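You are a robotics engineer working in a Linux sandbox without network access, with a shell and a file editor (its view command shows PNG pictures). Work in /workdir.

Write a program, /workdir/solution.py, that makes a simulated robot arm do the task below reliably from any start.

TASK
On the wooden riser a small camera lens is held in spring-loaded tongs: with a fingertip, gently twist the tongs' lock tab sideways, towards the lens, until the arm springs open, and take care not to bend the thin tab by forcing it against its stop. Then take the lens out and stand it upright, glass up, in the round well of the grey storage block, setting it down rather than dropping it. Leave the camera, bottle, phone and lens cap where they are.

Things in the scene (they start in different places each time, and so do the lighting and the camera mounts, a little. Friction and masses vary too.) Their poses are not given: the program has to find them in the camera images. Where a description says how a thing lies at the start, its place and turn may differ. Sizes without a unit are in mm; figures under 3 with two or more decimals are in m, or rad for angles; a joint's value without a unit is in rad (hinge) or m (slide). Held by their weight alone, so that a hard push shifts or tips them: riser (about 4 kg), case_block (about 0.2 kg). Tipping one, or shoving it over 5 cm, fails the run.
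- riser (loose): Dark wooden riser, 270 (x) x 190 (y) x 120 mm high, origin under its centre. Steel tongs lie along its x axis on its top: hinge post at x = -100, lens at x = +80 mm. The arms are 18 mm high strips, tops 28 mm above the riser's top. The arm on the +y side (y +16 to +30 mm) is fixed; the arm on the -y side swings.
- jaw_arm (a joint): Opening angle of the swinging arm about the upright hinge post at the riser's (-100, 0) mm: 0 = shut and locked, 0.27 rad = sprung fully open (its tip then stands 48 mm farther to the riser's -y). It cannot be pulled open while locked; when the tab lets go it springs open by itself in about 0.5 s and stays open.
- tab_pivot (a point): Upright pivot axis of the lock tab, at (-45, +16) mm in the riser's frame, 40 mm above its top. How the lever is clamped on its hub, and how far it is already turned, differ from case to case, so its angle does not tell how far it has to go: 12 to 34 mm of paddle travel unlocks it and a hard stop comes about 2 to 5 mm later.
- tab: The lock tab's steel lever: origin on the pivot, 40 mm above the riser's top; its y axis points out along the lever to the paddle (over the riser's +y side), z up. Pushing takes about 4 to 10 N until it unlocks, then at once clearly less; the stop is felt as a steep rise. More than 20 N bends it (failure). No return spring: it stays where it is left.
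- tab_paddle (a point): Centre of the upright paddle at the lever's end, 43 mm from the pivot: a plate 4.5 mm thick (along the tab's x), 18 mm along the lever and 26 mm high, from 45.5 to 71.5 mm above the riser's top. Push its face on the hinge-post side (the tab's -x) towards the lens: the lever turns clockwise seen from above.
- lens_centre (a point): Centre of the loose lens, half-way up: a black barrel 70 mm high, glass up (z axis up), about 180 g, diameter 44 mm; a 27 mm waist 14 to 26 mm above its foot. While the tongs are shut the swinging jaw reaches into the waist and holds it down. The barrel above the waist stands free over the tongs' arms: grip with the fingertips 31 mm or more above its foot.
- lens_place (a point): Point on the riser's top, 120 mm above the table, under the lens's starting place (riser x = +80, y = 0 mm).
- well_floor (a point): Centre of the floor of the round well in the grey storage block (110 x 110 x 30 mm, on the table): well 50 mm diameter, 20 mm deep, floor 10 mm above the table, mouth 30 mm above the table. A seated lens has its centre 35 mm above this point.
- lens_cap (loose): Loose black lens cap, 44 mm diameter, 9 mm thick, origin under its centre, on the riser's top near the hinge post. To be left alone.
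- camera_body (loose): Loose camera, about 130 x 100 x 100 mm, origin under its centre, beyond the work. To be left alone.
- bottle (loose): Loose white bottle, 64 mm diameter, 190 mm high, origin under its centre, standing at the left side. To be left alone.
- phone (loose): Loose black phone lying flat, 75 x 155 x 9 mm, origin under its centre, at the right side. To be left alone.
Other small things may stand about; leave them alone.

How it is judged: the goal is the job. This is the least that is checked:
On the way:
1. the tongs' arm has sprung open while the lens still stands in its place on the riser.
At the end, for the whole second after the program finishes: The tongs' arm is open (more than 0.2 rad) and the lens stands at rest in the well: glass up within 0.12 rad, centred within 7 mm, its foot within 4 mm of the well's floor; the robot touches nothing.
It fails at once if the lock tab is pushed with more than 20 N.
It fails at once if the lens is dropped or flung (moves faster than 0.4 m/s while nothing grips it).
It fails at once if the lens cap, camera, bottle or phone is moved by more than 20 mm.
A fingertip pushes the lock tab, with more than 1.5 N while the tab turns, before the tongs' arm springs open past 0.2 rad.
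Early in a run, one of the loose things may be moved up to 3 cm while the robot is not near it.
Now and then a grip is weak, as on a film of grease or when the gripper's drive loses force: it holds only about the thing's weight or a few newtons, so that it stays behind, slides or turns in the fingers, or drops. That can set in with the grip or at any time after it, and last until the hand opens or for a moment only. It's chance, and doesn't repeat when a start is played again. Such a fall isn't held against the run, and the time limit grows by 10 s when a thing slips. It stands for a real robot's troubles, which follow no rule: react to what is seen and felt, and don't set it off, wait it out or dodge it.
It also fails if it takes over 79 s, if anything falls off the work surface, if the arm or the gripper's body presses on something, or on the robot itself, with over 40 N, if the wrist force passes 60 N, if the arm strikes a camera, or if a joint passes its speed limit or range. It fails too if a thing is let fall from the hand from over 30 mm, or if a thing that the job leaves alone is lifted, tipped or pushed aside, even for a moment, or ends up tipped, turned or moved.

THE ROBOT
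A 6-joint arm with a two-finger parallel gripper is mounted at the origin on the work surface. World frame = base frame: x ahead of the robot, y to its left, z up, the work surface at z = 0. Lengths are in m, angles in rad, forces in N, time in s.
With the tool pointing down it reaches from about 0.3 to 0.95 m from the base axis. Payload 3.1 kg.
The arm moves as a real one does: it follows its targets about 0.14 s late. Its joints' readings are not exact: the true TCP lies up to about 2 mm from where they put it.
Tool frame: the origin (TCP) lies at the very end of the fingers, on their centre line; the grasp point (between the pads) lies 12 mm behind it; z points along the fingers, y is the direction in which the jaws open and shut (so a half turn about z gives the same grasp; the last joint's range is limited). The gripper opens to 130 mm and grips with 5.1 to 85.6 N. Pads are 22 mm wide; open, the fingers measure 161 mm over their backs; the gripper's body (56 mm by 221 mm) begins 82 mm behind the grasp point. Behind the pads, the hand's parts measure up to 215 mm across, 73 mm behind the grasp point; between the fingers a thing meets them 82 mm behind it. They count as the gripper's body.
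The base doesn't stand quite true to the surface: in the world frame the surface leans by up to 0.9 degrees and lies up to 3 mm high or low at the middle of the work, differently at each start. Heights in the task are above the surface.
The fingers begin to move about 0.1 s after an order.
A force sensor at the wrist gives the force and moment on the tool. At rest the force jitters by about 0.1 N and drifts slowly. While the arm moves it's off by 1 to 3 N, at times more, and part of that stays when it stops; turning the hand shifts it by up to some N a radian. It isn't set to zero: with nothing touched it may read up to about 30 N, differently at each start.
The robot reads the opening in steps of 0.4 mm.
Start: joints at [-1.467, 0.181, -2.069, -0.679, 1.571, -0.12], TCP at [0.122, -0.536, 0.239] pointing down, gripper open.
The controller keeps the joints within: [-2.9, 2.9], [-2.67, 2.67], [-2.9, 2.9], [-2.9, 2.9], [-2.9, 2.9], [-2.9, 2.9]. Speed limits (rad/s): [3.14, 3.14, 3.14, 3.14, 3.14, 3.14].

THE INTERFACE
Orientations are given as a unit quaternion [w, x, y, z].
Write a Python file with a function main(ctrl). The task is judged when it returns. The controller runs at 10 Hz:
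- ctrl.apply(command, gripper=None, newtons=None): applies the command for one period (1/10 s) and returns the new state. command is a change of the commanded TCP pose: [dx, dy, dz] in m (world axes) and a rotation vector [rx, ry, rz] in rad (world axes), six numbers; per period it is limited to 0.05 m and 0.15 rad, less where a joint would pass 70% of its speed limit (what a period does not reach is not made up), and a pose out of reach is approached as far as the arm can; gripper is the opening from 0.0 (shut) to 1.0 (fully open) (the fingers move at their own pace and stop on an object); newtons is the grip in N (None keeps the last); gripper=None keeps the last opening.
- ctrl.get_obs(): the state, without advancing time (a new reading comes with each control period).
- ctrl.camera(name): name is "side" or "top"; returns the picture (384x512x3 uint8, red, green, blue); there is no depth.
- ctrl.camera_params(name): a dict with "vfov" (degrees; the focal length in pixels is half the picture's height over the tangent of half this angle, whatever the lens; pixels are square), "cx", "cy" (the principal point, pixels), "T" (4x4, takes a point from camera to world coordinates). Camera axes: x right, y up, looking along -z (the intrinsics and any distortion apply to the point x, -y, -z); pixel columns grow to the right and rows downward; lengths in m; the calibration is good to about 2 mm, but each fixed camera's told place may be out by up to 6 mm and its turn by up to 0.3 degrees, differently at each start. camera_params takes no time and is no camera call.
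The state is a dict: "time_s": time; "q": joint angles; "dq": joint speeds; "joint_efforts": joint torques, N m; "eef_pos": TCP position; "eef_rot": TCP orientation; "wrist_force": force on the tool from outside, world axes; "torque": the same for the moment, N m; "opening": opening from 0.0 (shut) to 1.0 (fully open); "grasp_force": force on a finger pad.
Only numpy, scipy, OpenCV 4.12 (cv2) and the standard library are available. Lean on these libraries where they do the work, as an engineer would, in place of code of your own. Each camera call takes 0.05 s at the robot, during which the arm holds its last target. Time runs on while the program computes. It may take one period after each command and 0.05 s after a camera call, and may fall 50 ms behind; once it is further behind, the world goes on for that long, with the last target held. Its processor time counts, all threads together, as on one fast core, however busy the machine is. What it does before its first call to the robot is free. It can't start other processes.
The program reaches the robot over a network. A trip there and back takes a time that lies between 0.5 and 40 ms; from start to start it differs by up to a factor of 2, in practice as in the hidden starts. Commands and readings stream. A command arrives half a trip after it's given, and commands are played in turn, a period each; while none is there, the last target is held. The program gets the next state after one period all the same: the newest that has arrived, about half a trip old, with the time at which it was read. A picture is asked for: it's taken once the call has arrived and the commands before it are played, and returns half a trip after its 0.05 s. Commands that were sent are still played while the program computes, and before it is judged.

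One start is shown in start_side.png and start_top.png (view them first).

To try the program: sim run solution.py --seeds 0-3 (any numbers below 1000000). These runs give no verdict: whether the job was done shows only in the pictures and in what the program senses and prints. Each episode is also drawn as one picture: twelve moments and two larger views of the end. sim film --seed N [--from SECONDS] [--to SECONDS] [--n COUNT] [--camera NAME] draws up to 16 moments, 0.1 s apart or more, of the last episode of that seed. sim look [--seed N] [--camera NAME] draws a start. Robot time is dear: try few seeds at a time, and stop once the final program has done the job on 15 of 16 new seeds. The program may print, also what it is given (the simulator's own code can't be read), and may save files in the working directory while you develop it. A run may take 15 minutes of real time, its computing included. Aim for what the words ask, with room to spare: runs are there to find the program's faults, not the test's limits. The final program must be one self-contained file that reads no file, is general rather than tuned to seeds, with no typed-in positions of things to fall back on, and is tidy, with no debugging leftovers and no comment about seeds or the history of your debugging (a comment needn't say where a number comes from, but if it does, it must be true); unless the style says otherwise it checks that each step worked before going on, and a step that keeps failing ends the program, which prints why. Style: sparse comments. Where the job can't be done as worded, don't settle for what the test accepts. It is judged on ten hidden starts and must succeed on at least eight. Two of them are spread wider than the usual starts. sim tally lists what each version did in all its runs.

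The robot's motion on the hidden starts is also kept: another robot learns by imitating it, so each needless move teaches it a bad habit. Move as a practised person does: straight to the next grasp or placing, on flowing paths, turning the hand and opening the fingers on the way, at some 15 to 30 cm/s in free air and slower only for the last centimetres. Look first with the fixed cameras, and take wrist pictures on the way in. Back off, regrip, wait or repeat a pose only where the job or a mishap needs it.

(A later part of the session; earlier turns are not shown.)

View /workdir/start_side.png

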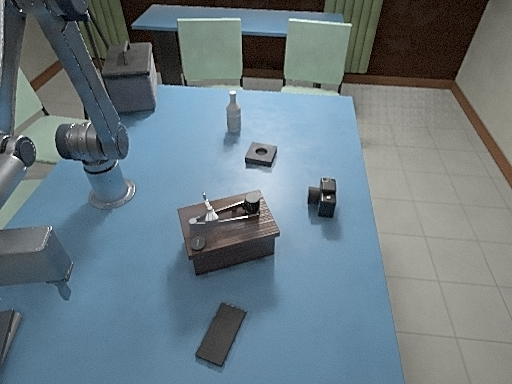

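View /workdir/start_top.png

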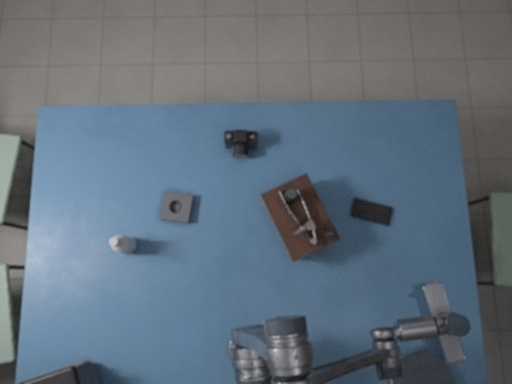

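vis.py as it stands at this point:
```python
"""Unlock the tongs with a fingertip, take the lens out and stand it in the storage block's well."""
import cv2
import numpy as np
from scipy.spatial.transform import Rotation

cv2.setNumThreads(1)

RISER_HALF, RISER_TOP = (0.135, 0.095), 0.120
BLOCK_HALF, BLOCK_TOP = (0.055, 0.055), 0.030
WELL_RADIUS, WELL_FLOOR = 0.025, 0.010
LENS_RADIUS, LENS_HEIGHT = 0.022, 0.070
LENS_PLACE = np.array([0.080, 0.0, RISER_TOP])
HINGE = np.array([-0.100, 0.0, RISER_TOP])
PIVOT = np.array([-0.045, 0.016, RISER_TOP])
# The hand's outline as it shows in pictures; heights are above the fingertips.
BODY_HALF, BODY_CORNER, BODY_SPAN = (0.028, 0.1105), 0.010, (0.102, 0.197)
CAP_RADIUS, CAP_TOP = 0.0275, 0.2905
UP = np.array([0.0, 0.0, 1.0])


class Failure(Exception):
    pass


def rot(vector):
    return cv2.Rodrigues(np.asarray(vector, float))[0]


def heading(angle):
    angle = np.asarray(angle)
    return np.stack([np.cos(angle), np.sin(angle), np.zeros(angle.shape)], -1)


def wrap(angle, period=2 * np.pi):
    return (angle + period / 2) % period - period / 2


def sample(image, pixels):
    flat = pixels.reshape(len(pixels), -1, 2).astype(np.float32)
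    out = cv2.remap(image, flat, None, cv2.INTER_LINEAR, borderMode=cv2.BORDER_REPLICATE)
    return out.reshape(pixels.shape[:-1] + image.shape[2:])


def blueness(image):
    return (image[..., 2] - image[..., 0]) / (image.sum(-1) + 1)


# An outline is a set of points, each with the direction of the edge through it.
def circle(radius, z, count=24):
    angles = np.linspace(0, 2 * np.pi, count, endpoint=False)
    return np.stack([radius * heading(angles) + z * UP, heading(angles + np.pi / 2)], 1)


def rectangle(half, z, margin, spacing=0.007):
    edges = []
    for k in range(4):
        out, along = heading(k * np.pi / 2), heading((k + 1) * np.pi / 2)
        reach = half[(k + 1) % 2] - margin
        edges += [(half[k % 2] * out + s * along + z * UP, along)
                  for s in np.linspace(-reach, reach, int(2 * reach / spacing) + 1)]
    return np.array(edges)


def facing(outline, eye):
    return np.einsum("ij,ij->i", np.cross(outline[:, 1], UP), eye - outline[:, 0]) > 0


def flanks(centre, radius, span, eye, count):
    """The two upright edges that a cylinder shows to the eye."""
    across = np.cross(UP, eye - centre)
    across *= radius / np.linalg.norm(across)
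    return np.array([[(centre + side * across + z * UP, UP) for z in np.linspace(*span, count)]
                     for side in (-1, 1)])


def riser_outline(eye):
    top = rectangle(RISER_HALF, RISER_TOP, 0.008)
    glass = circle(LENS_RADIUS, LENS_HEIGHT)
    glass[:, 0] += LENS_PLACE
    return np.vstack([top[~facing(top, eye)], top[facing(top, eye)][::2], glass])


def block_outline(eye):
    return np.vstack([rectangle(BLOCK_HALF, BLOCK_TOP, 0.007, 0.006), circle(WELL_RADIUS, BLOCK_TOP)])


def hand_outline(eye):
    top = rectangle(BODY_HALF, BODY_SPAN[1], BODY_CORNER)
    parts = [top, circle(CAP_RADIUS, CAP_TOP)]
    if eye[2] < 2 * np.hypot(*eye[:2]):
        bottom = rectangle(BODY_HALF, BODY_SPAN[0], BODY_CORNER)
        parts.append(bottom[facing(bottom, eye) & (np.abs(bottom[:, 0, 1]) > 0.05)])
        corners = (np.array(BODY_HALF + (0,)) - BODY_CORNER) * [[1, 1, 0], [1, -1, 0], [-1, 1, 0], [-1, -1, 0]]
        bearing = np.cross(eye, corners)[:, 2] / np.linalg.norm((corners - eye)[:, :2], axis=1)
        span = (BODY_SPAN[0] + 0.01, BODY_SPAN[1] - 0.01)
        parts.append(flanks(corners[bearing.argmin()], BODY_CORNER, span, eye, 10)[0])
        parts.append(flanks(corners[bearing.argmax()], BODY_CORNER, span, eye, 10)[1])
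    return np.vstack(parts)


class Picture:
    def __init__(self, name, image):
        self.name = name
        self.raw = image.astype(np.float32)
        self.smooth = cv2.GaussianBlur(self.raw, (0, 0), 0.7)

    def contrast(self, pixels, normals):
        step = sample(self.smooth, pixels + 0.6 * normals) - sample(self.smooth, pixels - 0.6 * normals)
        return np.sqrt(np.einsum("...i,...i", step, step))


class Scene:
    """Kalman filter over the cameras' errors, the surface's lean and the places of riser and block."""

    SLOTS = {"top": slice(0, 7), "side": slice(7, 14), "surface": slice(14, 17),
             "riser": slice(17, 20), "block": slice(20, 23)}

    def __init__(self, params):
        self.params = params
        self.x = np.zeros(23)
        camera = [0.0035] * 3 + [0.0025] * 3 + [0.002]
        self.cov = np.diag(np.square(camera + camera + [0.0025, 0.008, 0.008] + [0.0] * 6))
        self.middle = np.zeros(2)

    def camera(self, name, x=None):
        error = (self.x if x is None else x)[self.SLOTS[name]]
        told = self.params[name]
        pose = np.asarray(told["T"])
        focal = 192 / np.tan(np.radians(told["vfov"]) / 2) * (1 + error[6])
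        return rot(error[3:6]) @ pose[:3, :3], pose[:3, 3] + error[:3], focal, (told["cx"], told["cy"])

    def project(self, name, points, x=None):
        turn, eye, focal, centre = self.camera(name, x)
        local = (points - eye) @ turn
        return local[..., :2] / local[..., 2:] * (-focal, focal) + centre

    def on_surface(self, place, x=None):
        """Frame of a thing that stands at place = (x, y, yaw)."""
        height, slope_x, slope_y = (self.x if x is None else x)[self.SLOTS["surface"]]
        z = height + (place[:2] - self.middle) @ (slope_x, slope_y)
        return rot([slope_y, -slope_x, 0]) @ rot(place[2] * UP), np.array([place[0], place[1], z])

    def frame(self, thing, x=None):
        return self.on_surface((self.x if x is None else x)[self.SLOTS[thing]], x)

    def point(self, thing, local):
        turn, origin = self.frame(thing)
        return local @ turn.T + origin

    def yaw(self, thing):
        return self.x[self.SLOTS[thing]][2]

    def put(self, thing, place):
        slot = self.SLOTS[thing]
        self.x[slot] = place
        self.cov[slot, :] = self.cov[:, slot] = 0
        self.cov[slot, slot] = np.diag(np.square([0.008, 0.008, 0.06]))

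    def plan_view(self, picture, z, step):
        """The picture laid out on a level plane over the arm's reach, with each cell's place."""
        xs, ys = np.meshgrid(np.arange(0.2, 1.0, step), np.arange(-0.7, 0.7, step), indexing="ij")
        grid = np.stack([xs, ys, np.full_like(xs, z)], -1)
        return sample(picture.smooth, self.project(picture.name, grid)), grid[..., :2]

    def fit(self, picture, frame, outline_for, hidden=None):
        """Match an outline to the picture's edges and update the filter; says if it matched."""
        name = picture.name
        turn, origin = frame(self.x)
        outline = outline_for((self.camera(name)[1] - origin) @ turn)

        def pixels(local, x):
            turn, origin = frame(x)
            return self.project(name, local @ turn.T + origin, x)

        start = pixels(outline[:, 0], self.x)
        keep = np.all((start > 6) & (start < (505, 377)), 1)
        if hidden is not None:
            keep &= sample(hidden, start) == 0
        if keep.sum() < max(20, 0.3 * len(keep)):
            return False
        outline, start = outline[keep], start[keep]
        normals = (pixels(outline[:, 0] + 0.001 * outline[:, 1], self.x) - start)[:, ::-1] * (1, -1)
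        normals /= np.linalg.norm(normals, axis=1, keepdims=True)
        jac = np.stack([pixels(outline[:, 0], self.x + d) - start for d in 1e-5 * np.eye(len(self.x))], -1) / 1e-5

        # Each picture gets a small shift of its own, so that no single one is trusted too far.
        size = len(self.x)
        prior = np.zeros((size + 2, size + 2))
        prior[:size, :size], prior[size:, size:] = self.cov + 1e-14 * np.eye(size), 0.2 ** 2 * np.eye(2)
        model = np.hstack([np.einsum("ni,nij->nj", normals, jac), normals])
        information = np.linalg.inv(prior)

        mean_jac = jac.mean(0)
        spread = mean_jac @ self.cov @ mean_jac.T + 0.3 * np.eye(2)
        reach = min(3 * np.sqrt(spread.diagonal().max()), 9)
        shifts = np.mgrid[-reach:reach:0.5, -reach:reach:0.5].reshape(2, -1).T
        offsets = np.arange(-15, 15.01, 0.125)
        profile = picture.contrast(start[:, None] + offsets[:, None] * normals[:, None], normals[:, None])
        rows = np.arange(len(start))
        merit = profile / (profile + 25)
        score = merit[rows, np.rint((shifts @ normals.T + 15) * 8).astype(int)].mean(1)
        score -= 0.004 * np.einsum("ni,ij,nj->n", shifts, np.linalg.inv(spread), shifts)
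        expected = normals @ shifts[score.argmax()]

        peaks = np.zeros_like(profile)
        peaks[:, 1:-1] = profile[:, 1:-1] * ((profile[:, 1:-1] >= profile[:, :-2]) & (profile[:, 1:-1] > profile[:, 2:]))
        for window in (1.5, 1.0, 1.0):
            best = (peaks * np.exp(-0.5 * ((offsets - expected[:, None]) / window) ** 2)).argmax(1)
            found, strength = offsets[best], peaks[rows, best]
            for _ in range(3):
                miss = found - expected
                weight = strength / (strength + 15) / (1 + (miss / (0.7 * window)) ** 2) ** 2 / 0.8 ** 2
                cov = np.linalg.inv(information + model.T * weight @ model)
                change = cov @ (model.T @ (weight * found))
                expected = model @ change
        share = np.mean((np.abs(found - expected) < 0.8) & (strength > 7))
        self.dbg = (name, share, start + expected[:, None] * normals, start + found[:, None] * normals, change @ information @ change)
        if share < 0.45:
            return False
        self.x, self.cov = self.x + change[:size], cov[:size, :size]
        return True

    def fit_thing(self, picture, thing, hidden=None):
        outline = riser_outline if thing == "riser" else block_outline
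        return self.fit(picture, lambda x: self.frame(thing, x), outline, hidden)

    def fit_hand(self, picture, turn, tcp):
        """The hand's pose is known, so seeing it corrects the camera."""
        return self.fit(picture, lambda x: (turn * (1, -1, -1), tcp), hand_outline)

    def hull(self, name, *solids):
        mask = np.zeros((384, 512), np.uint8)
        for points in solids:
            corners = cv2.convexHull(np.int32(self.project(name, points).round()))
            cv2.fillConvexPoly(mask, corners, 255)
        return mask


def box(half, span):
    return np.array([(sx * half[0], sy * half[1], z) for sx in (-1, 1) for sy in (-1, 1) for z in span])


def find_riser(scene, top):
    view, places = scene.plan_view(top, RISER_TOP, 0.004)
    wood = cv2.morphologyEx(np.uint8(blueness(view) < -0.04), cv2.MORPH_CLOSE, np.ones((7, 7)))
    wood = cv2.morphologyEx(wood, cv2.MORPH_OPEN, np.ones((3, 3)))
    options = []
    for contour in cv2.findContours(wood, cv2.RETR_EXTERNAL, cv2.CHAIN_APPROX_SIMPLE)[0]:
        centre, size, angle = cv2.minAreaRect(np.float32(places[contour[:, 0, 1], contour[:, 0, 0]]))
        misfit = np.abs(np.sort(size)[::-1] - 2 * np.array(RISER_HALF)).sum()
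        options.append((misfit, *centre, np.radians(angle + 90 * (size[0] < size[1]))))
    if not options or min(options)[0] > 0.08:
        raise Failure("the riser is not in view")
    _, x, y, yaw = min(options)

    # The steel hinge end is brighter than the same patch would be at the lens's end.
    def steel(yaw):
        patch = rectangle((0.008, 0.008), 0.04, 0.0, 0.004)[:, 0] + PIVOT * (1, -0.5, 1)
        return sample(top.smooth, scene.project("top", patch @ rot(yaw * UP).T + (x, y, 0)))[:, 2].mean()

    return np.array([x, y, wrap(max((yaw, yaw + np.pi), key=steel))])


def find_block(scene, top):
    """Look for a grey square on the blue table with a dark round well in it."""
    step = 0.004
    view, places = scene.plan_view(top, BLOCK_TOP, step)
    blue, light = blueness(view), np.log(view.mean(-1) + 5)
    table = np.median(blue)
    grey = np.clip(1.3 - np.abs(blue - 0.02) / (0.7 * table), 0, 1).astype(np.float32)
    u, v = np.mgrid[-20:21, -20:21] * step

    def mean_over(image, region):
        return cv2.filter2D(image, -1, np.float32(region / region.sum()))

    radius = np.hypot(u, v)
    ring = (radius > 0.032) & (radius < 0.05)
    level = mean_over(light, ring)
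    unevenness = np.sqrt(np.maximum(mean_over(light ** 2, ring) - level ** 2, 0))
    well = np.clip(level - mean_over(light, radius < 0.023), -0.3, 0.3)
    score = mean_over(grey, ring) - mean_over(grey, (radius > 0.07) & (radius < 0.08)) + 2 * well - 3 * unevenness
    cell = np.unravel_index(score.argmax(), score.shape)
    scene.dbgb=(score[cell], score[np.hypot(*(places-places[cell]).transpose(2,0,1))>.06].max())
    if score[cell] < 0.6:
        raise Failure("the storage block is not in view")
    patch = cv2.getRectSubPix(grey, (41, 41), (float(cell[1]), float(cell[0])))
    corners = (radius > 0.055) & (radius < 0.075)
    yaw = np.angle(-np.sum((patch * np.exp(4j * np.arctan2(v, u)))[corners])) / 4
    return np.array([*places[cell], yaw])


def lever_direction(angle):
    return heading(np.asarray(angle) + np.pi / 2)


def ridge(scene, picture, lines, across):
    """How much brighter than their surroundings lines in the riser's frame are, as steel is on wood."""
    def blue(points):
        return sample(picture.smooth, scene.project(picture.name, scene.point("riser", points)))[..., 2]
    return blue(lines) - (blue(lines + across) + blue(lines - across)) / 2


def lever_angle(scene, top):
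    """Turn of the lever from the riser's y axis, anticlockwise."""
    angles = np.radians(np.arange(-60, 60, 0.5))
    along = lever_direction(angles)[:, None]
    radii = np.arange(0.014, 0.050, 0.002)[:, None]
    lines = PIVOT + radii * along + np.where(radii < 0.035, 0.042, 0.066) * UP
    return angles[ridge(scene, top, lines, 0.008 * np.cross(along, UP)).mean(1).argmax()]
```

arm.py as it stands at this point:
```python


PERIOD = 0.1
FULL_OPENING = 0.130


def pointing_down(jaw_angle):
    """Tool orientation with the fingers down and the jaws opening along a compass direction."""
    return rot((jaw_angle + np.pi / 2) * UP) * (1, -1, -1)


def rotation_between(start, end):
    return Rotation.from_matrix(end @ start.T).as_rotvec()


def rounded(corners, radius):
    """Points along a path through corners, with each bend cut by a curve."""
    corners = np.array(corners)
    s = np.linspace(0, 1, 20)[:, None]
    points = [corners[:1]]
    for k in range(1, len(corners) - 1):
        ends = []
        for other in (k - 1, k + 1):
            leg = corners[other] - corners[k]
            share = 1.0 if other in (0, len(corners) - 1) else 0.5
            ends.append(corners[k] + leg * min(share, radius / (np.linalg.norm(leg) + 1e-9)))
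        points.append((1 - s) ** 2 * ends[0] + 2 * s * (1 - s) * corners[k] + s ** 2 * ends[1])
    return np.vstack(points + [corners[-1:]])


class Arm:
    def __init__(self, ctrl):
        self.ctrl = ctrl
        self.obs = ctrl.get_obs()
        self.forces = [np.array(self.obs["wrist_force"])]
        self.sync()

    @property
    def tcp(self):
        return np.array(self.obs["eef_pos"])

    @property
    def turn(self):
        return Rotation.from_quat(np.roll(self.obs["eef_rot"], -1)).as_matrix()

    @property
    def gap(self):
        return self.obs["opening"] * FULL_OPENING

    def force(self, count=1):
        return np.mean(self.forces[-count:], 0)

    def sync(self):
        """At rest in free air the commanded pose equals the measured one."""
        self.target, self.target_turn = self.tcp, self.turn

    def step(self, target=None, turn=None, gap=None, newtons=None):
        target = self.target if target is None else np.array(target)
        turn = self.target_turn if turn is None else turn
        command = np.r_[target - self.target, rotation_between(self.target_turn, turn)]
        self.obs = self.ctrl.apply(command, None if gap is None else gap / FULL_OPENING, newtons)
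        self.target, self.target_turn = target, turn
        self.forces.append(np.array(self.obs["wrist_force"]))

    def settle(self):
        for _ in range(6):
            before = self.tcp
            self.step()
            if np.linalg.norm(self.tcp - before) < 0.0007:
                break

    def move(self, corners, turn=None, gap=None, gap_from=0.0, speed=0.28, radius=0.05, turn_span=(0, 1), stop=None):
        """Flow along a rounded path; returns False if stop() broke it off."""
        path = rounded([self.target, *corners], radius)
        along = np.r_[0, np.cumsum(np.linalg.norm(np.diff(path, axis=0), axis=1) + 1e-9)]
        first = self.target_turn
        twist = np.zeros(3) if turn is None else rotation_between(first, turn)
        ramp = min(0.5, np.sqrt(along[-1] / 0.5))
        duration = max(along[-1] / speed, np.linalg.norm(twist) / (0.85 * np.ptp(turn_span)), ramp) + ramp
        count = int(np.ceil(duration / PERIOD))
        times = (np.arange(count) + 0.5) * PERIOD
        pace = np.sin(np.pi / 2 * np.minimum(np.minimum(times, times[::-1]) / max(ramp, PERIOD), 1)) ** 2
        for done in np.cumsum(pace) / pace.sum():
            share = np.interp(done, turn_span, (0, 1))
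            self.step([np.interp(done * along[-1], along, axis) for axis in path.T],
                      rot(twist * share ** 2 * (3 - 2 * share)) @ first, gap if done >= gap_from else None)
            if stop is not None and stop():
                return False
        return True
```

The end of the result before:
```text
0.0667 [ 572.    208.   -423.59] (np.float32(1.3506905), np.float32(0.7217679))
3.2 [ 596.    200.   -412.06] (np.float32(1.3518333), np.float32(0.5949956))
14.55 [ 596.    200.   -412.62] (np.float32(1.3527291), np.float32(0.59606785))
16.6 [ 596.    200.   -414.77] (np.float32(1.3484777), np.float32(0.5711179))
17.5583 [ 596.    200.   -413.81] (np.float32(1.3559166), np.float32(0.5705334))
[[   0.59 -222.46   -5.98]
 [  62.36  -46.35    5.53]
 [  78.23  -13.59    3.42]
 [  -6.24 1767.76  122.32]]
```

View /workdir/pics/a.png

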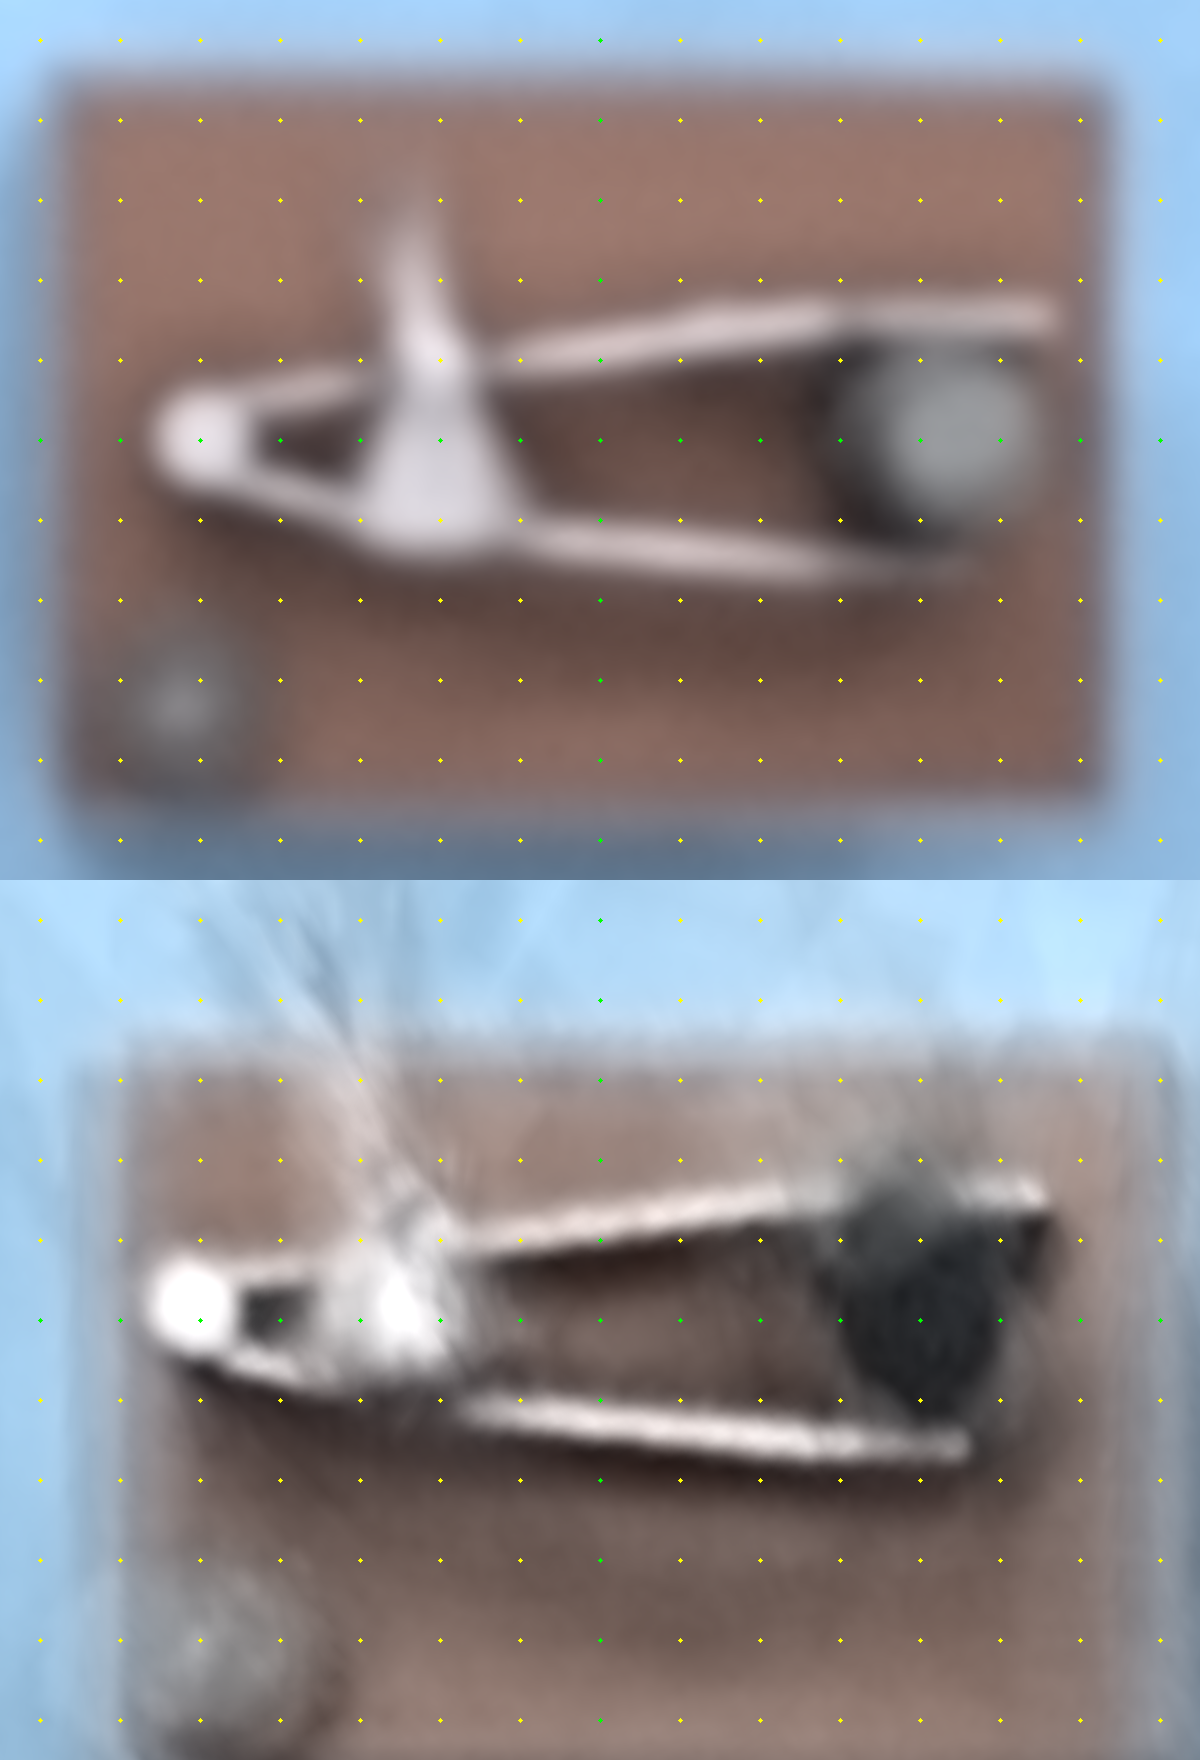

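```bash
cd /workdir; python3 - <<'E'
s=open('vis.py').read()
s=s.replace("(0.102, 0.197)","(0.104, 0.199)").replace("0.0275, 0.2905","0.0275, 0.2925")
s=s.replace('''class Picture:
    def __init__(self, name, image):
        self.name = name
        self.raw = image.astype(np.float32)
        self.smooth = cv2.GaussianBlur(self.raw, (0, 0), 0.7)
''','''OUTLINES = {"riser": riser_outline, "block": block_outline}


class Picture:
    def __init__(self, name, image):
        self.name = name
        self.raw = image.astype(np.float32)
        self.smooth = cv2.GaussianBlur(self.raw, (0, 0), 0.7)
        self.hidden = np.zeros(image.shape[:2], np.uint8)
''')
s=s.replace('''    def fit_thing(self, picture, thing, hidden=None):
        outline = riser_outline if thing == "riser" else block_outline
        return self.fit(picture, lambda x: self.frame(thing, x), outline, hidden)
''','''    def covered(self, picture, thing):
        if thing == "riser":
            return picture.hidden
        return picture.hidden | self.hull(picture.name, self.point("riser", box((0.14, 0.1), (0, 0.125))))

    def fit_thing(self, picture, thing):
        return self.fit(picture, lambda x: self.frame(thing, x), OUTLINES[thing], self.covered(picture, thing))

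    def edge_support(self, picture, outline, shifts, hidden):
        """For each shift of an outline in the world: the summed edge strength under it, and the points in view."""
        base = self.project(picture.name, outline[:, 0])
        normals = (self.project(picture.name, outline[:, 0] + 0.001 * outline[:, 1]) - base)[:, ::-1] * (1, -1)
        normals /= np.linalg.norm(normals, axis=1, keepdims=True)
        pixels = self.project(picture.name, outline[:, 0] + shifts[:, None])
        contrast = picture.contrast(pixels, normals)
        visible = sample(hidden, pixels) == 0
        return np.array([(visible * contrast / (contrast + 20)).sum(1), visible.sum(1)])

    def follow(self, pictures, thing):
        """Find a thing again, allowing for its having been shifted."""
        turn, origin = self.frame(thing)
        shifts = np.mgrid[-12:13, -12:13, 0:1].reshape(3, -1).T * 0.003
        support = 0
        for picture in pictures:
            outline = OUTLINES[thing]((self.camera(picture.name)[1] - origin) @ turn) @ turn.T
            outline[:, 0] += origin
            support = support + self.edge_support(picture, outline, shifts, self.covered(picture, thing))
        score = support[0] / (support[1] + 20)
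        shift = shifts[score.argmax()]
        self.dbgf = (thing, shift, score.max(), score[len(score) // 2], support[1][score.argmax()])
        before = self.x.copy(), self.cov.copy()
        if np.linalg.norm(shift) > 0.004 and score.max() > max(0.3, 1.1 * score[len(score) // 2]):
            self.put(thing, self.x[self.SLOTS[thing]] + shift, 0.003)
        seen = any([self.fit_thing(picture, thing) for picture in pictures])
        if not seen:
            self.x, self.cov = before
        return seen
''')
s=s.replace('def put(self, thing, place):','def put(self, thing, place, doubt=0.008):').replace('[0.008, 0.008, 0.06]','[doubt, doubt, 0.06]')
s+='''

def tongs_open(scene, pictures):
    """Find the swinging arm's bright top edge and tell whether it has swung out."""
    angles = np.arange(-0.04, 0.32, 0.01)
    shut = np.linspace((-0.005, -0.025, 0.148), (0.060, -0.032, 0.148), 20)
    lines = np.array([HINGE + (shut - HINGE) @ rot(-angle * UP).T for angle in angles])
    score = 0
    for picture in pictures:
        visible = sample(picture.hidden, scene.project(picture.name, scene.point("riser", lines))) == 0
        score = score + (ridge(scene, picture, lines, np.array([0, 0.009, 0])) * visible).mean(1)
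    scene.dbgo = (angles[score.argmax()], score[angles < 0.06].max(), score[angles > 0.2].max())
    return angles[score.argmax()] > 0.2


def crowding(scene, pictures, tcp, jaw):
    """Share of the room around the hand's body that no camera sees as empty table."""
    local = np.mgrid[-0.04:0.041:0.01, -0.13:0.131:0.01, 0.08:0.121:0.02].reshape(3, -1).T
    points = tcp + local @ pointing_down(jaw).T * (1, 1, -1)
    taken = [blueness(sample(p.smooth, scene.project(p.name, points))) < 0.07 for p in pictures]
    return np.all(taken, 0).mean()
'''
open('vis.py','w').write(s)
s=open('arm.py').read()
i=s.index('class Arm:')
s=s[:i]+'''class Arm:
    def __init__(self, ctrl):
        self.ctrl = ctrl
        self.obs = ctrl.get_obs()
        self.wrenches = [self.read_wrench()]
        self.jaw = np.arctan2(self.turn[1, 1], self.turn[0, 1])
        self.target, self.target_turn = self.tcp, self.turn

    @property
    def tcp(self):
        return np.array(self.obs["eef_pos"])

    @property
    def turn(self):
        return Rotation.from_quat(np.roll(self.obs["eef_rot"], -1)).as_matrix()

    @property
    def gap(self):
        return self.obs["opening"] * FULL_OPENING

    def read_wrench(self):
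        return np.r_[self.obs["wrist_force"], self.obs["torque"]]

    def wrench(self, count=1):
        return np.mean(self.wrenches[-count:], 0)

    def sync(self, gain):
        """At rest in free air the commanded pose is the measured one."""
        self.target = self.target + gain * (self.tcp - self.target)
        self.target_turn = rot(gain * rotation_between(self.target_turn, self.turn)) @ self.target_turn

    def nearest_jaw(self, jaw, place, clockwise=0.0):
        """The equivalent jaw direction with the least turning that keeps the last joint in range."""
        swing = np.arctan2(place[1], place[0]) - np.arctan2(self.tcp[1], self.tcp[0])
        turns = wrap(jaw - self.jaw, np.pi) + np.array([-np.pi, 0, np.pi])
        joint = self.obs["q"][5] + swing - turns
        return self.jaw + min(turns[(joint > -2.7) & (joint + clockwise < 2.7)], key=abs)

    def step(self, target=None, jaw=None, gap=None, newtons=None):
        target = self.target if target is None else np.array(target)
        self.jaw = self.jaw if jaw is None else jaw
        turn = pointing_down(self.jaw)
        command = np.r_[target - self.target, rotation_between(self.target_turn, turn)]
        self.obs = self.ctrl.apply(command, None if gap is None else gap / FULL_OPENING, newtons)
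        self.target, self.target_turn = target, turn
        self.wrenches.append(self.read_wrench())

    def settle(self):
        for _ in range(6):
            before = self.tcp
            self.step()
            if np.linalg.norm(self.tcp - before) < 0.001:
                break

    def move(self, corners, radii=(), jaw=None, gap=None, speed=0.27, after=0.0, stop=None):
        """Flow along a rounded path, turning and opening once `after` metres are done; False if stopped."""
        path = rounded([self.target, *corners], radii)
        along = np.r_[0, np.cumsum(np.linalg.norm(np.diff(path, axis=0), axis=1) + 1e-9)]
        length, first = along[-1], self.jaw
        twist = 0.0 if jaw is None else jaw - first
        ramp = np.clip(np.sqrt(length / 0.4), PERIOD, 0.6)
        count = int(np.ceil((max(length / speed, abs(twist) / 0.95 / (1 - after / length), ramp) + ramp) / PERIOD))
        times = (np.arange(count) + 0.5) * PERIOD
        pace = np.sin(np.pi / 2 * np.minimum(np.minimum(times, times[::-1]) / ramp, 1)) ** 2
        for done in length * np.cumsum(pace) / pace.sum():
            share = np.interp(done, (after, length), (0, 1))
            self.step([np.interp(done, along, axis) for axis in path.T],
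                      first + twist * share ** 2 * (3 - 2 * share), gap if done >= after else None)
            if stop is not None and stop():
                return False
        return True
'''
s=s.replace('def rounded(corners, radius):','def rounded(corners, radii):').replace('for k in range(1, len(corners) - 1):','for k, radius in enumerate(radii, 1):')
s=s.replace('share = 1.0 if other in (0, len(corners) - 1) else 0.5\n            ends.append(corners[k] + leg * min(share,','share = 1.0 if other in (0, len(corners) - 1) else 0.5\n            ends.append(corners[k] + leg * min(share,')
open('arm.py','w').write(s)
E
cat > task.py <<'E'


PUSH_RADIUS, PUSH_HEIGHT = 0.046, 0.057
FINGER_STANDOFF = 0.015
CLEAR_HEIGHT = 0.092
GRIP_HEIGHT, GRIP_FORCE, GRIP_GAP = 0.037, 30.0, 0.075


class Job:
    def __init__(self, ctrl):
        self.ctrl = ctrl
        self.scene = Scene({name: ctrl.camera_params(name) for name in ("top", "side")})
        self.arm = Arm(ctrl)

    def look(self, calibrate=("top", "side")):
        """Both pictures, with the hand masked out and used to correct the cameras."""
        arm, scene = self.arm, self.scene
        pictures = [Picture(name, self.ctrl.camera(name)) for name in ("top", "side")]
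        arm.obs = self.ctrl.get_obs()
        turn, tcp = arm.turn * (1, -1, -1), arm.tcp
        body = box((0.034, 0.117), (0.09, 0.205)) @ turn.T + tcp
        fingers = box((0.015, arm.gap / 2 + 0.02), (-0.005, 0.1)) @ turn.T + tcp
        wrist = (box((0.14, 0.038), (0.2, 0.3)) - (0.1, 0, 0)) @ rot(arm.obs["q"][0] * UP).T + tcp
        for picture in pictures:
            if picture.name in calibrate:
                ok = scene.fit_hand(picture, arm.turn, tcp)
                print("  hand", picture.name, ok, "%.2f %.1f" % (scene.dbg[1], scene.dbg[4]))  #DBG
            picture.hidden = scene.hull(picture.name, body, fingers, wrist)
        return pictures

    def survey(self):
        scene = self.scene
        self.first_pictures = top, side = self.look(calibrate=("top",))
        riser, block = find_riser(scene, top), find_block(scene, top)
        scene.middle = (riser[:2] + block[:2]) / 2
        for thing, place in (("riser", riser), ("block", block)):
            scene.put(thing, place)
            if not any([scene.fit_thing(picture, thing) for picture in (top, side)]):
                raise Failure(f"the {thing} does not match its outline")
        self.lever = lever_angle(scene, top)

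    def tab_pose(self, angle, height=PUSH_HEIGHT):
        """Place of the shut fingertips against the paddle when the lever stands at an angle."""
        local = PIVOT + PUSH_RADIUS * lever_direction(angle) - FINGER_STANDOFF * heading(angle) + height * UP
        return self.scene.point("riser", local)

    def approach_tab(self):
        arm, scene = self.arm, self.scene
        self.angle = self.lever + 0.007 / PUSH_RADIUS
        hover = self.tab_pose(self.angle, CLEAR_HEIGHT)
        # The fingers are turned a little ahead of the lever, to bear on the paddle's outer end.
        jaw = arm.nearest_jaw(scene.yaw("riser") + self.angle - 0.1, hover, clockwise=1.1)
        middle = (arm.tcp + hover) / 2
        middle[:2] *= max(1, 0.46 / np.linalg.norm(middle[:2]))
        middle[2] = hover[2] + 0.09
        arm.move([middle, hover], [1.0], jaw, gap=0.0)
        arm.settle()
        pictures = self.look()
        arm.sync(1.0)
        if not scene.follow(pictures, "riser"):
            raise Failure("the riser was lost from view")
        print("  ", scene.dbgf, scene.dbg[1])  #DBG
        zero = arm.wrench(2)
        start = self.tab_pose(self.angle)
        for _ in range(3):
            if arm.move([self.tab_pose(self.angle, CLEAR_HEIGHT - 0.01), start], [0.02], speed=0.05,
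                        stop=lambda: (arm.wrench() - zero)[2] > 4):
                return
            self.angle += 0.006 / PUSH_RADIUS
            arm.move([arm.tcp + 0.008 * UP])
            start = self.tab_pose(self.angle)
        raise Failure("the fingertip keeps landing on the tab")

    def turn_tab(self, distance):
        change = -distance / PUSH_RADIUS
        self.angle += change
        self.arm.step(self.tab_pose(self.angle), self.arm.jaw + change)

    def push_tab(self, zero):
        """Push along the paddle's arc until the force drops or the stop is felt."""
        pushes = []
        while self.angle > self.lever - 0.048 / PUSH_RADIUS:
            early = self.angle > self.lever - 0.004 / PUSH_RADIUS
            self.turn_tab(0.0012 if early else 0.0007)
            force = (self.arm.wrench() - zero)[:3]
            push = -force @ heading(self.scene.yaw("riser") + self.angle)
            print("   %.1f: %.1f |%.1f|" % ((self.lever - self.angle) * 46, push, np.linalg.norm(force)), end="")  #DBG
            if push > 12.5 or np.linalg.norm(force) > 15:
                return
            if len(pushes) >= 6:
                level = np.median(pushes[-5:])
                if level > 2 and push < min(0.62 * level, level - 1.2):
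                    return
                if len(pushes) >= 10 and push > max(pushes[-5:-2]) + 3.5:
                    return
            if pushes or push > 1.8:
                pushes.append(push)
        raise Failure("the tab went its whole way without unlocking")

    def unlock(self):
        arm = self.arm
        arm.step()
        arm.step()
        zero = arm.wrench()
        for _ in range(4):
            self.push_tab(zero)
            self.turn_tab(-0.003)
            self.turn_tab(-0.0015)
            for _ in range(2):
                arm.step()
                pictures = self.look(calibrate=())
                o = tongs_open(self.scene, pictures)
                print("\n  open", o, np.round(self.scene.dbgo, 2), arm.obs["time_s"])  #DBG
                if o:
                    self.scene.follow(pictures, "block")
                    print("  ", self.scene.dbgf, self.scene.dbg[1])  #DBG
                    return
            zero = arm.wrench()
        raise Failure("the tongs do not open")

    def well(self):
        return self.scene.point("block", WELL_FLOOR * UP)

    def placing_jaw(self):
        """A jaw direction at the well that keeps the hand clear of things and needs little turning."""
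        tcp = self.well() + GRIP_HEIGHT * UP
        turns = np.radians(np.arange(-90, 90, 10))
        cost = [25 * crowding(self.scene, self.first_pictures, tcp, self.arm.jaw + turn)
                + 0.3 * abs(turn) + np.sin(self.arm.jaw + turn) ** 2 for turn in turns]
        return self.arm.nearest_jaw(self.arm.jaw + turns[np.argmin(cost)], tcp)

    def holding(self):
        return abs(self.arm.gap - 2 * LENS_RADIUS) < 0.005

    def grip(self):
        arm = self.arm
        for _ in range(8):
            before = arm.gap
            arm.step(gap=0.0, newtons=GRIP_FORCE)
            if arm.gap < 0.06 and before - arm.gap < 0.001:
                break
        return self.holding()

    def take(self):
        arm, scene = self.arm, self.scene
        foot = scene.point("riser", LENS_PLACE)
        along = arm.nearest_jaw(scene.yaw("riser"), foot)
        jaw = along + np.clip(wrap(self.placing_jaw() - along, np.pi), -0.5, 0.5)
        clear = foot[2] + CLEAR_HEIGHT + 0.005
        arm.move([[*arm.target[:2], clear], [*foot[:2], clear], foot + GRIP_HEIGHT * UP], [0.025, 0.03],
                 jaw, GRIP_GAP, speed=0.18, after=0.04)
        arm.settle()
        if not self.grip():
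            raise Failure("no lens")
        print("  grip", arm.obs["time_s"], (arm.tcp - foot) * 1e3, arm.gap, arm.obs["grasp_force"])  #DBG

    def carry(self):
        arm, scene = self.arm, self.scene
        zero = arm.wrench(2)
        away = -0.008 * heading(scene.yaw("riser") + np.pi / 2)
        peak = arm.target + away + 0.09 * UP
        hover = self.well() + (BLOCK_TOP - WELL_FLOOR + GRIP_HEIGHT + 0.028) * UP
        ok = arm.move([peak, [*hover[:2], peak[2]], hover], [0.05, 0.08], self.placing_jaw(), speed=0.23, after=0.04,
                 stop=lambda: not self.holding() or np.linalg.norm((arm.wrench() - zero)[:3]) > 12)
        if not ok:
            for i in range(15): arm.step()
            self.look()
            raise Failure("lost")
        arm.settle()

    def place(self):
        arm, scene = self.arm, self.scene
        pictures = self.look()
        arm.sync(0.5)
        w = self.well()
        for p in pictures:
            p.hidden |= scene.hull(p.name, arm.tcp + box((0.025, 0.025), (-0.045, 0.03)))
            print("  blockfit", scene.fit_thing(p, "block"), scene.dbg[1])
        print("  well change", (self.well() - w) * 1e3)
        seat = self.well() + GRIP_HEIGHT * UP
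        zero = arm.wrench(2)
        height = arm.target[2] - seat[2]
        while height > -0.01:
            height -= np.interp(height, (0.005, 0.01, 0.016, 0.025, 0.035), (0.001, 0.002, 0.0015, 0.0015, 0.004))
            arm.step(seat + height * UP)
            if (arm.wrench() - zero)[2] > 3:
                break
        print("  touch", arm.obs["time_s"], (arm.tcp - seat) * 1e3, arm.wrench() - zero)
        arm.step([*seat[:2], arm.tcp[2]])
        if arm.tcp[2] - seat[2] > 0.01:
            raise Failure("rim")
        self.probe()  #DBG
        arm.step(gap=0.066)
        for _ in range(3): arm.step()
        arm.move([arm.target + 0.07 * UP], speed=0.15)
        arm.settle()
        self.look()
        self.probe2()

    def probe(self):
        a = self.arm; W = self.well()
        a.move([a.tcp+.005*UP]);a.settle();c=a.target.copy();w=[]
        for d in ((1,0,0),(-1,0,0),(0,1,0),(0,-1,0)):
            d=np.array(d);a.step();f0=a.wrench(2)[:3]
            for i in range(30):
                a.step(a.target+d*.0004)
                if -(a.wrench()[:3]-f0)@d>.8:break
            w.append((a.tcp-W)@abs(d)*1e3);a.move([c]);a.settle()
        print('  WALLS',np.round(w,1),'centre',np.round([(w[0]+w[1])/2,(w[2]+w[3])/2],1))
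        a.move([c-.005*UP]);a.settle()

    def probe2(self):
        a = self.arm; p = self.scene.point("riser", np.array([0.0, 0.0, 0.12]))
        p = self.scene.point("riser", np.array([0.03, 0.065, 0.12]))
        a.move([[*a.target[:2], .25], [*p[:2], .25], p+.012*UP], [.03,.03], a.nearest_jaw(self.scene.yaw("riser"), p), 0.0);a.settle();a.step();f0=a.wrench(2)
        for i in range(70):
            a.step(a.target-.0006*UP)
            if (a.wrench()-f0)[2]>1.5:break
        print("  RISER z", (a.tcp-p)[2]*1e3)

    def run(self):
        self.survey()
        self.approach_tab()
        self.unlock()
        self.take()
        self.carry()
        self.place()


def main(ctrl):
    try:
        Job(ctrl).run()
        print("Done: the lens stands in the well.")
    except Failure as reason:
        print("Stopped:", reason)
E
cat > devmain.py <<'E'
_main=main
def main(c):
    np.set_printoptions(precision=2,suppress=True,linewidth=200)
    r=Rec(c)
    try:_main(r)
    finally:r.save()
E
cat > mk.sh <<'E'
cat vis.py arm.py task.py rec.py devmain.py > dev.py
E
sh mk.sh; sim run dev.py --seeds 3-5
```

```text
seed 3: ran (14.47 s, 0.06 s of it while the program computed)
  peaks (forces smoothed over 0.04 s; joint_speed as a share of its limit): {'wrist_N': 9.82, 'joint_speed': 0.19}
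  printed:
      hand top True 0.67 0.9
      hand top True 0.50 0.3
      hand side True 0.79 3.0
       ('riser', array([0., 0., 0.]), np.float64(0.5776403109232585), np.float64(0.5776403109232585), np.float64(220.0)) 0.9153846153846154
       -5.8: -0.2 |0.3|   -4.6: -0.3 |0.4|   -3.4: -0.0 |0.5|   -2.2: -0.6 |0.8|   -1.0: -0.6 |0.7|   0.2: -0.7 |0.8|   1.4: 3.0 |4.2|   2.6: 4.9 |6.7|   3.8: 4.4 |5.6|   5.0: 4.1 |5.4|   5.7: 3.7 |5.2|   6.4: 3.6 |4.2|   7.1: 3.0 |3.5|   7.8: 3.1 |3.6|   8.5: 2.7 |3.1|   9.2: 2.9 |3.3|   9.9: 2.3 |2.5|   10.6: 2.6 |3.0|   11.3: 3.4 |3.9|   12.0: 4.1 |4.8|   12.7: 4.4 |5.1|   13.4: 4.4 |4.7|   14.1: 4.1 |4.5|   14.8: 3.6 |4.5|   15.5: 3.3 |4.1|   16.2: 2.6 |3.9|   16.9: 2.9 |4.4|   17.6: 3.0 |4.6|   18.3: 2.3 |3.8|   19.0: 2.4 |4.0|   19.7: 2.1 |3.7|   20.4: 2.1 |3.7|   21.1: 2.0 |3.5|   21.8: 1.8 |3.1|   22.5: 2.2 |3.6|   23.2: 2.8 |4.0|   23.9: 3.5 |4.9|   24.6: 3.6 |4.7|   25.3: 3.5 |4.7|   26.0: 3.5 |4.5|   26.7: 3.3 |4.2|   27.4: 3.2 |4.2|   28.1: 2.6 |3.8|   28.8: 2.6 |3.6|   29.5: 2.3 |3.8|   30.2: 2.4 |3.9|   30.9: 2.5 |3.9|   31.6: 2.1 |3.6|   32.3: 1.6 |3.3|   33.0: 1.8 |3.2|   33.7: 0.7 |2.6|
      open False [  0.01 184.33  12.32] 10.1917
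    
      open False [  0.01 184.21  12.56] 10.45
       29.9: 0.5 |0.8|   30.6: 0.7 |1.1|   31.3: 0.1 |0.9|   32.0: 0.2 |0.9|   32.7: 0.5 |1.0|   33.4: 0.3 |0.6|   34.1: 0.0 |0.3|   34.8: 0.8 |0.9|   35.5: 0.5 |0.8|   36.2: 0.8 |1.0|   36.9: 0.4 |0.6|   37.6: 0.3 |0.5|   38.3: 0.3 |0.7|   39.0: 0.3 |0.7|   39.7: 2.0 |2.1|   40.4: 2.3 |2.4|   41.1: 4.5 |4.8|   41.8: 7.4 |8.2|   42.5: 8.9 |10.1|   43.2: 7.6 |8.5|   43.9: 8.6 |9.5|   44.6: 8.1 |9.0|   45.3: 8.1 |9.1|   46.0: 8.5 |9.4|   46.7: 8.2 |9.0|   47.4: 8.4 |9.3|   48.1: 8.2 |9.1|Stopped: the tab went its whole way without unlocking
    /workdir/data/r_0.1999_-0.0322.pkl
seed 4: ran (37.04 s, 0.05 s of it while the program computed)
  peaks (forces smoothed over 0.04 s; joint_speed as a share of its limit): {'wrist_N': 12.51, 'joint_speed': 0.23}
  printed:
      hand top True 0.64 1.5
      hand top True 0.51 2.1
      hand side True 0.72 1.0
       ('riser', array([0., 0., 0.]), np.float64(0.554258860409532), np.float64(0.554258860409532), np.float64(199.0)) 0.905982905982906
       -5.8: -0.4 |0.6|   -4.6: 0.2 |0.7|   -3.4: -0.2 |0.8|   -2.2: -0.1 |0.6|   -1.0: 3.4 |4.6|   0.2: 3.0 |4.2|   1.4: 2.6 |3.6|   2.6: 3.3 |4.9|   3.8: 4.3 |6.3|   5.0: 4.3 |6.3|   5.7: 3.8 |5.9|   6.4: 3.3 |5.3|   7.1: 3.5 |5.1|   7.8: 4.0 |5.3|   8.5: 3.4 |4.4|   9.2: 3.3 |4.2|   9.9: 2.5 |3.6|   10.6: 2.9 |3.7|   11.3: 2.9 |3.8|   12.0: 2.9 |4.1|   12.7: 3.6 |4.6|   13.4: 4.2 |5.1|   14.1: 5.0 |5.5|   14.8: 5.1 |5.7|   15.5: 4.4 |5.0|   16.2: 4.6 |5.3|   16.9: 4.2 |5.0|   17.6: 4.0 |4.9|   18.3: 3.7 |4.8|   19.0: 3.2 |4.2|   19.7: 3.3 |4.4|   20.4: 3.3 |4.8|   21.1: 3.3 |4.9|   21.8: 2.5 |4.3|   22.5: 2.4 |4.0|   23.2: 1.4 |2.3|
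      open True [ 0.24  1.33 83.35] 10.15
       ('block', array([ 0.02, -0.01,  0.  ]), np.float64(0.47456444011015053), np.float64(0.24830101050582587), np.float64(184.0)) 0.967391304347826
      grip 12.65 [-0.01  0.9  37.27] 0.04219665592882344 29.994602501392365
      hand top True 0.62 0.2
      hand side True 0.85 1.8
      blockfit False 0.8455882352941176
      blockfit True 0.9642857142857143
      well change [-0.01 -0.11  0.04]
      touch 19.3917 [ 0.77  0.02 -1.58] [-2.42  1.61  9.36  0.33  0.73 -0.01]
      WALLS [ 4.4 -0.8  4.7 -7.6] centre [ 1.8 -1.5]
      hand top True 0.53 0.1
      hand side True 0.77 0.5
      RISER z 1.4781626065792641
    Done: the lens stands in the well.
    /workdir/data/r_0.2179_-0.0333.pkl
seed 5: ran (14.45 s, 0.06 s of it while the program computed)
  peaks (forces smoothed over 0.04 s; joint_speed as a share of its limit): {'wrist_N': 8.6, 'joint_speed': 0.28}
  printed:
      hand top True 0.64 0.7
      hand top True 0.51 0.8
      hand side True 0.78 0.4
       ('riser', array([0., 0., 0.]), np.float64(0.576894076365345), np.float64(0.576894076365345), np.float64(192.0)) 0.8888888888888888
       -5.8: -0.1 |0.2|   -4.6: 0.4 |0.5|   -3.4: 0.8 |1.3|   -2.2: 0.6 |1.0|   -1.0: 1.4 |1.6|   0.2: 3.4 |3.9|   1.4: 3.1 |3.3|   2.6: 2.8 |2.8|   3.8: 3.6 |3.6|   5.0: 4.2 |4.3|   5.7: 4.1 |4.1|   6.4: 3.6 |3.6|   7.1: 3.6 |3.6|   7.8: 3.1 |3.2|   8.5: 2.7 |2.8|   9.2: 2.7 |2.9|   9.9: 2.8 |3.3|   10.6: 2.5 |2.9|   11.3: 2.3 |2.8|   12.0: 1.8 |2.4|   12.7: 1.0 |2.0|
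      open False [  0.01 150.54   6.9 ] 7.1417
    
      open False [  0.01 151.42   7.42] 7.4167
       8.9: -0.0 |0.1|   9.6: -0.1 |0.5|   10.3: -0.0 |0.2|   11.0: 0.1 |0.3|   11.7: -0.4 |0.5|   12.4: -0.2 |0.7|   13.1: -0.3 |0.3|   13.8: -0.1 |0.1|   14.5: -0.5 |0.6|   15.2: -0.5 |0.7|   15.9: -0.3 |0.5|   16.6: -0.2 |0.7|   17.3: -1.0 |1.1|   18.0: -0.3 |0.6|   18.7: 1.5 |1.9|   19.4: 1.6 |2.0|   20.1: 4.6 |5.5|   20.8: 7.2 |8.4|   21.5: 5.9 |7.1|   22.2: 6.5 |7.7|   22.9: 6.2 |7.3|   23.6: 6.3 |7.6|   24.3: 6.3 |7.4|   25.0: 6.6 |7.6|   25.7: 6.5 |7.6|   26.4: 6.2 |7.3|   27.1: 6.2 |7.2|   27.8: 6.1 |7.2|   28.5: 6.2 |7.2|   29.2: 6.3 |7.3|   29.9: 6.9 |7.7|   30.6: 6.3 |7.2|   31.3: 5.9 |7.0|   32.0: 6.3 |7.4|   32.7: 6.2 |7.4|   33.4: 6.1 |7.2|   34.1: 5.7 |6.9|   34.8: 5.6 |6.6|   35.5: 5.9 |6.8|   36.2: 6.1 |7.0|   36.9: 5.9 |6.8|   37.6: 6.0 |7.2|   38.3: 5.9 |7.1|   39.0: 6.0 |7.0|   39.7: 5.7 |6.7|   40.4: 5.9 |7.0|   41.1: 5.7 |6.8|   41.8: 6.0 |7.1|   42.5: 6.3 |7.2|   43.2: 5.9 |6.9|   43.9: 6.0 |6.8|   44.6: 5.8 |6.9|   45.3: 6.1 |7.1|   46.0: 6.3 |7.3|   46.7: 5.9 |6.8|   47.4: 5.8 |6.7|   48.1: 6.0 |6.7|Stopped: the tab went its whole way without unlocking
    /workdir/data/r_0.2119_-0.0354.pkl
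seed 3 drawn, picture: /workdir/pics/film_23_3.png
seed 4 drawn, picture: /workdir/pics/film_23_4.png
seed 5 drawn, picture: /workdir/pics/film_23_5.png
3 run
```

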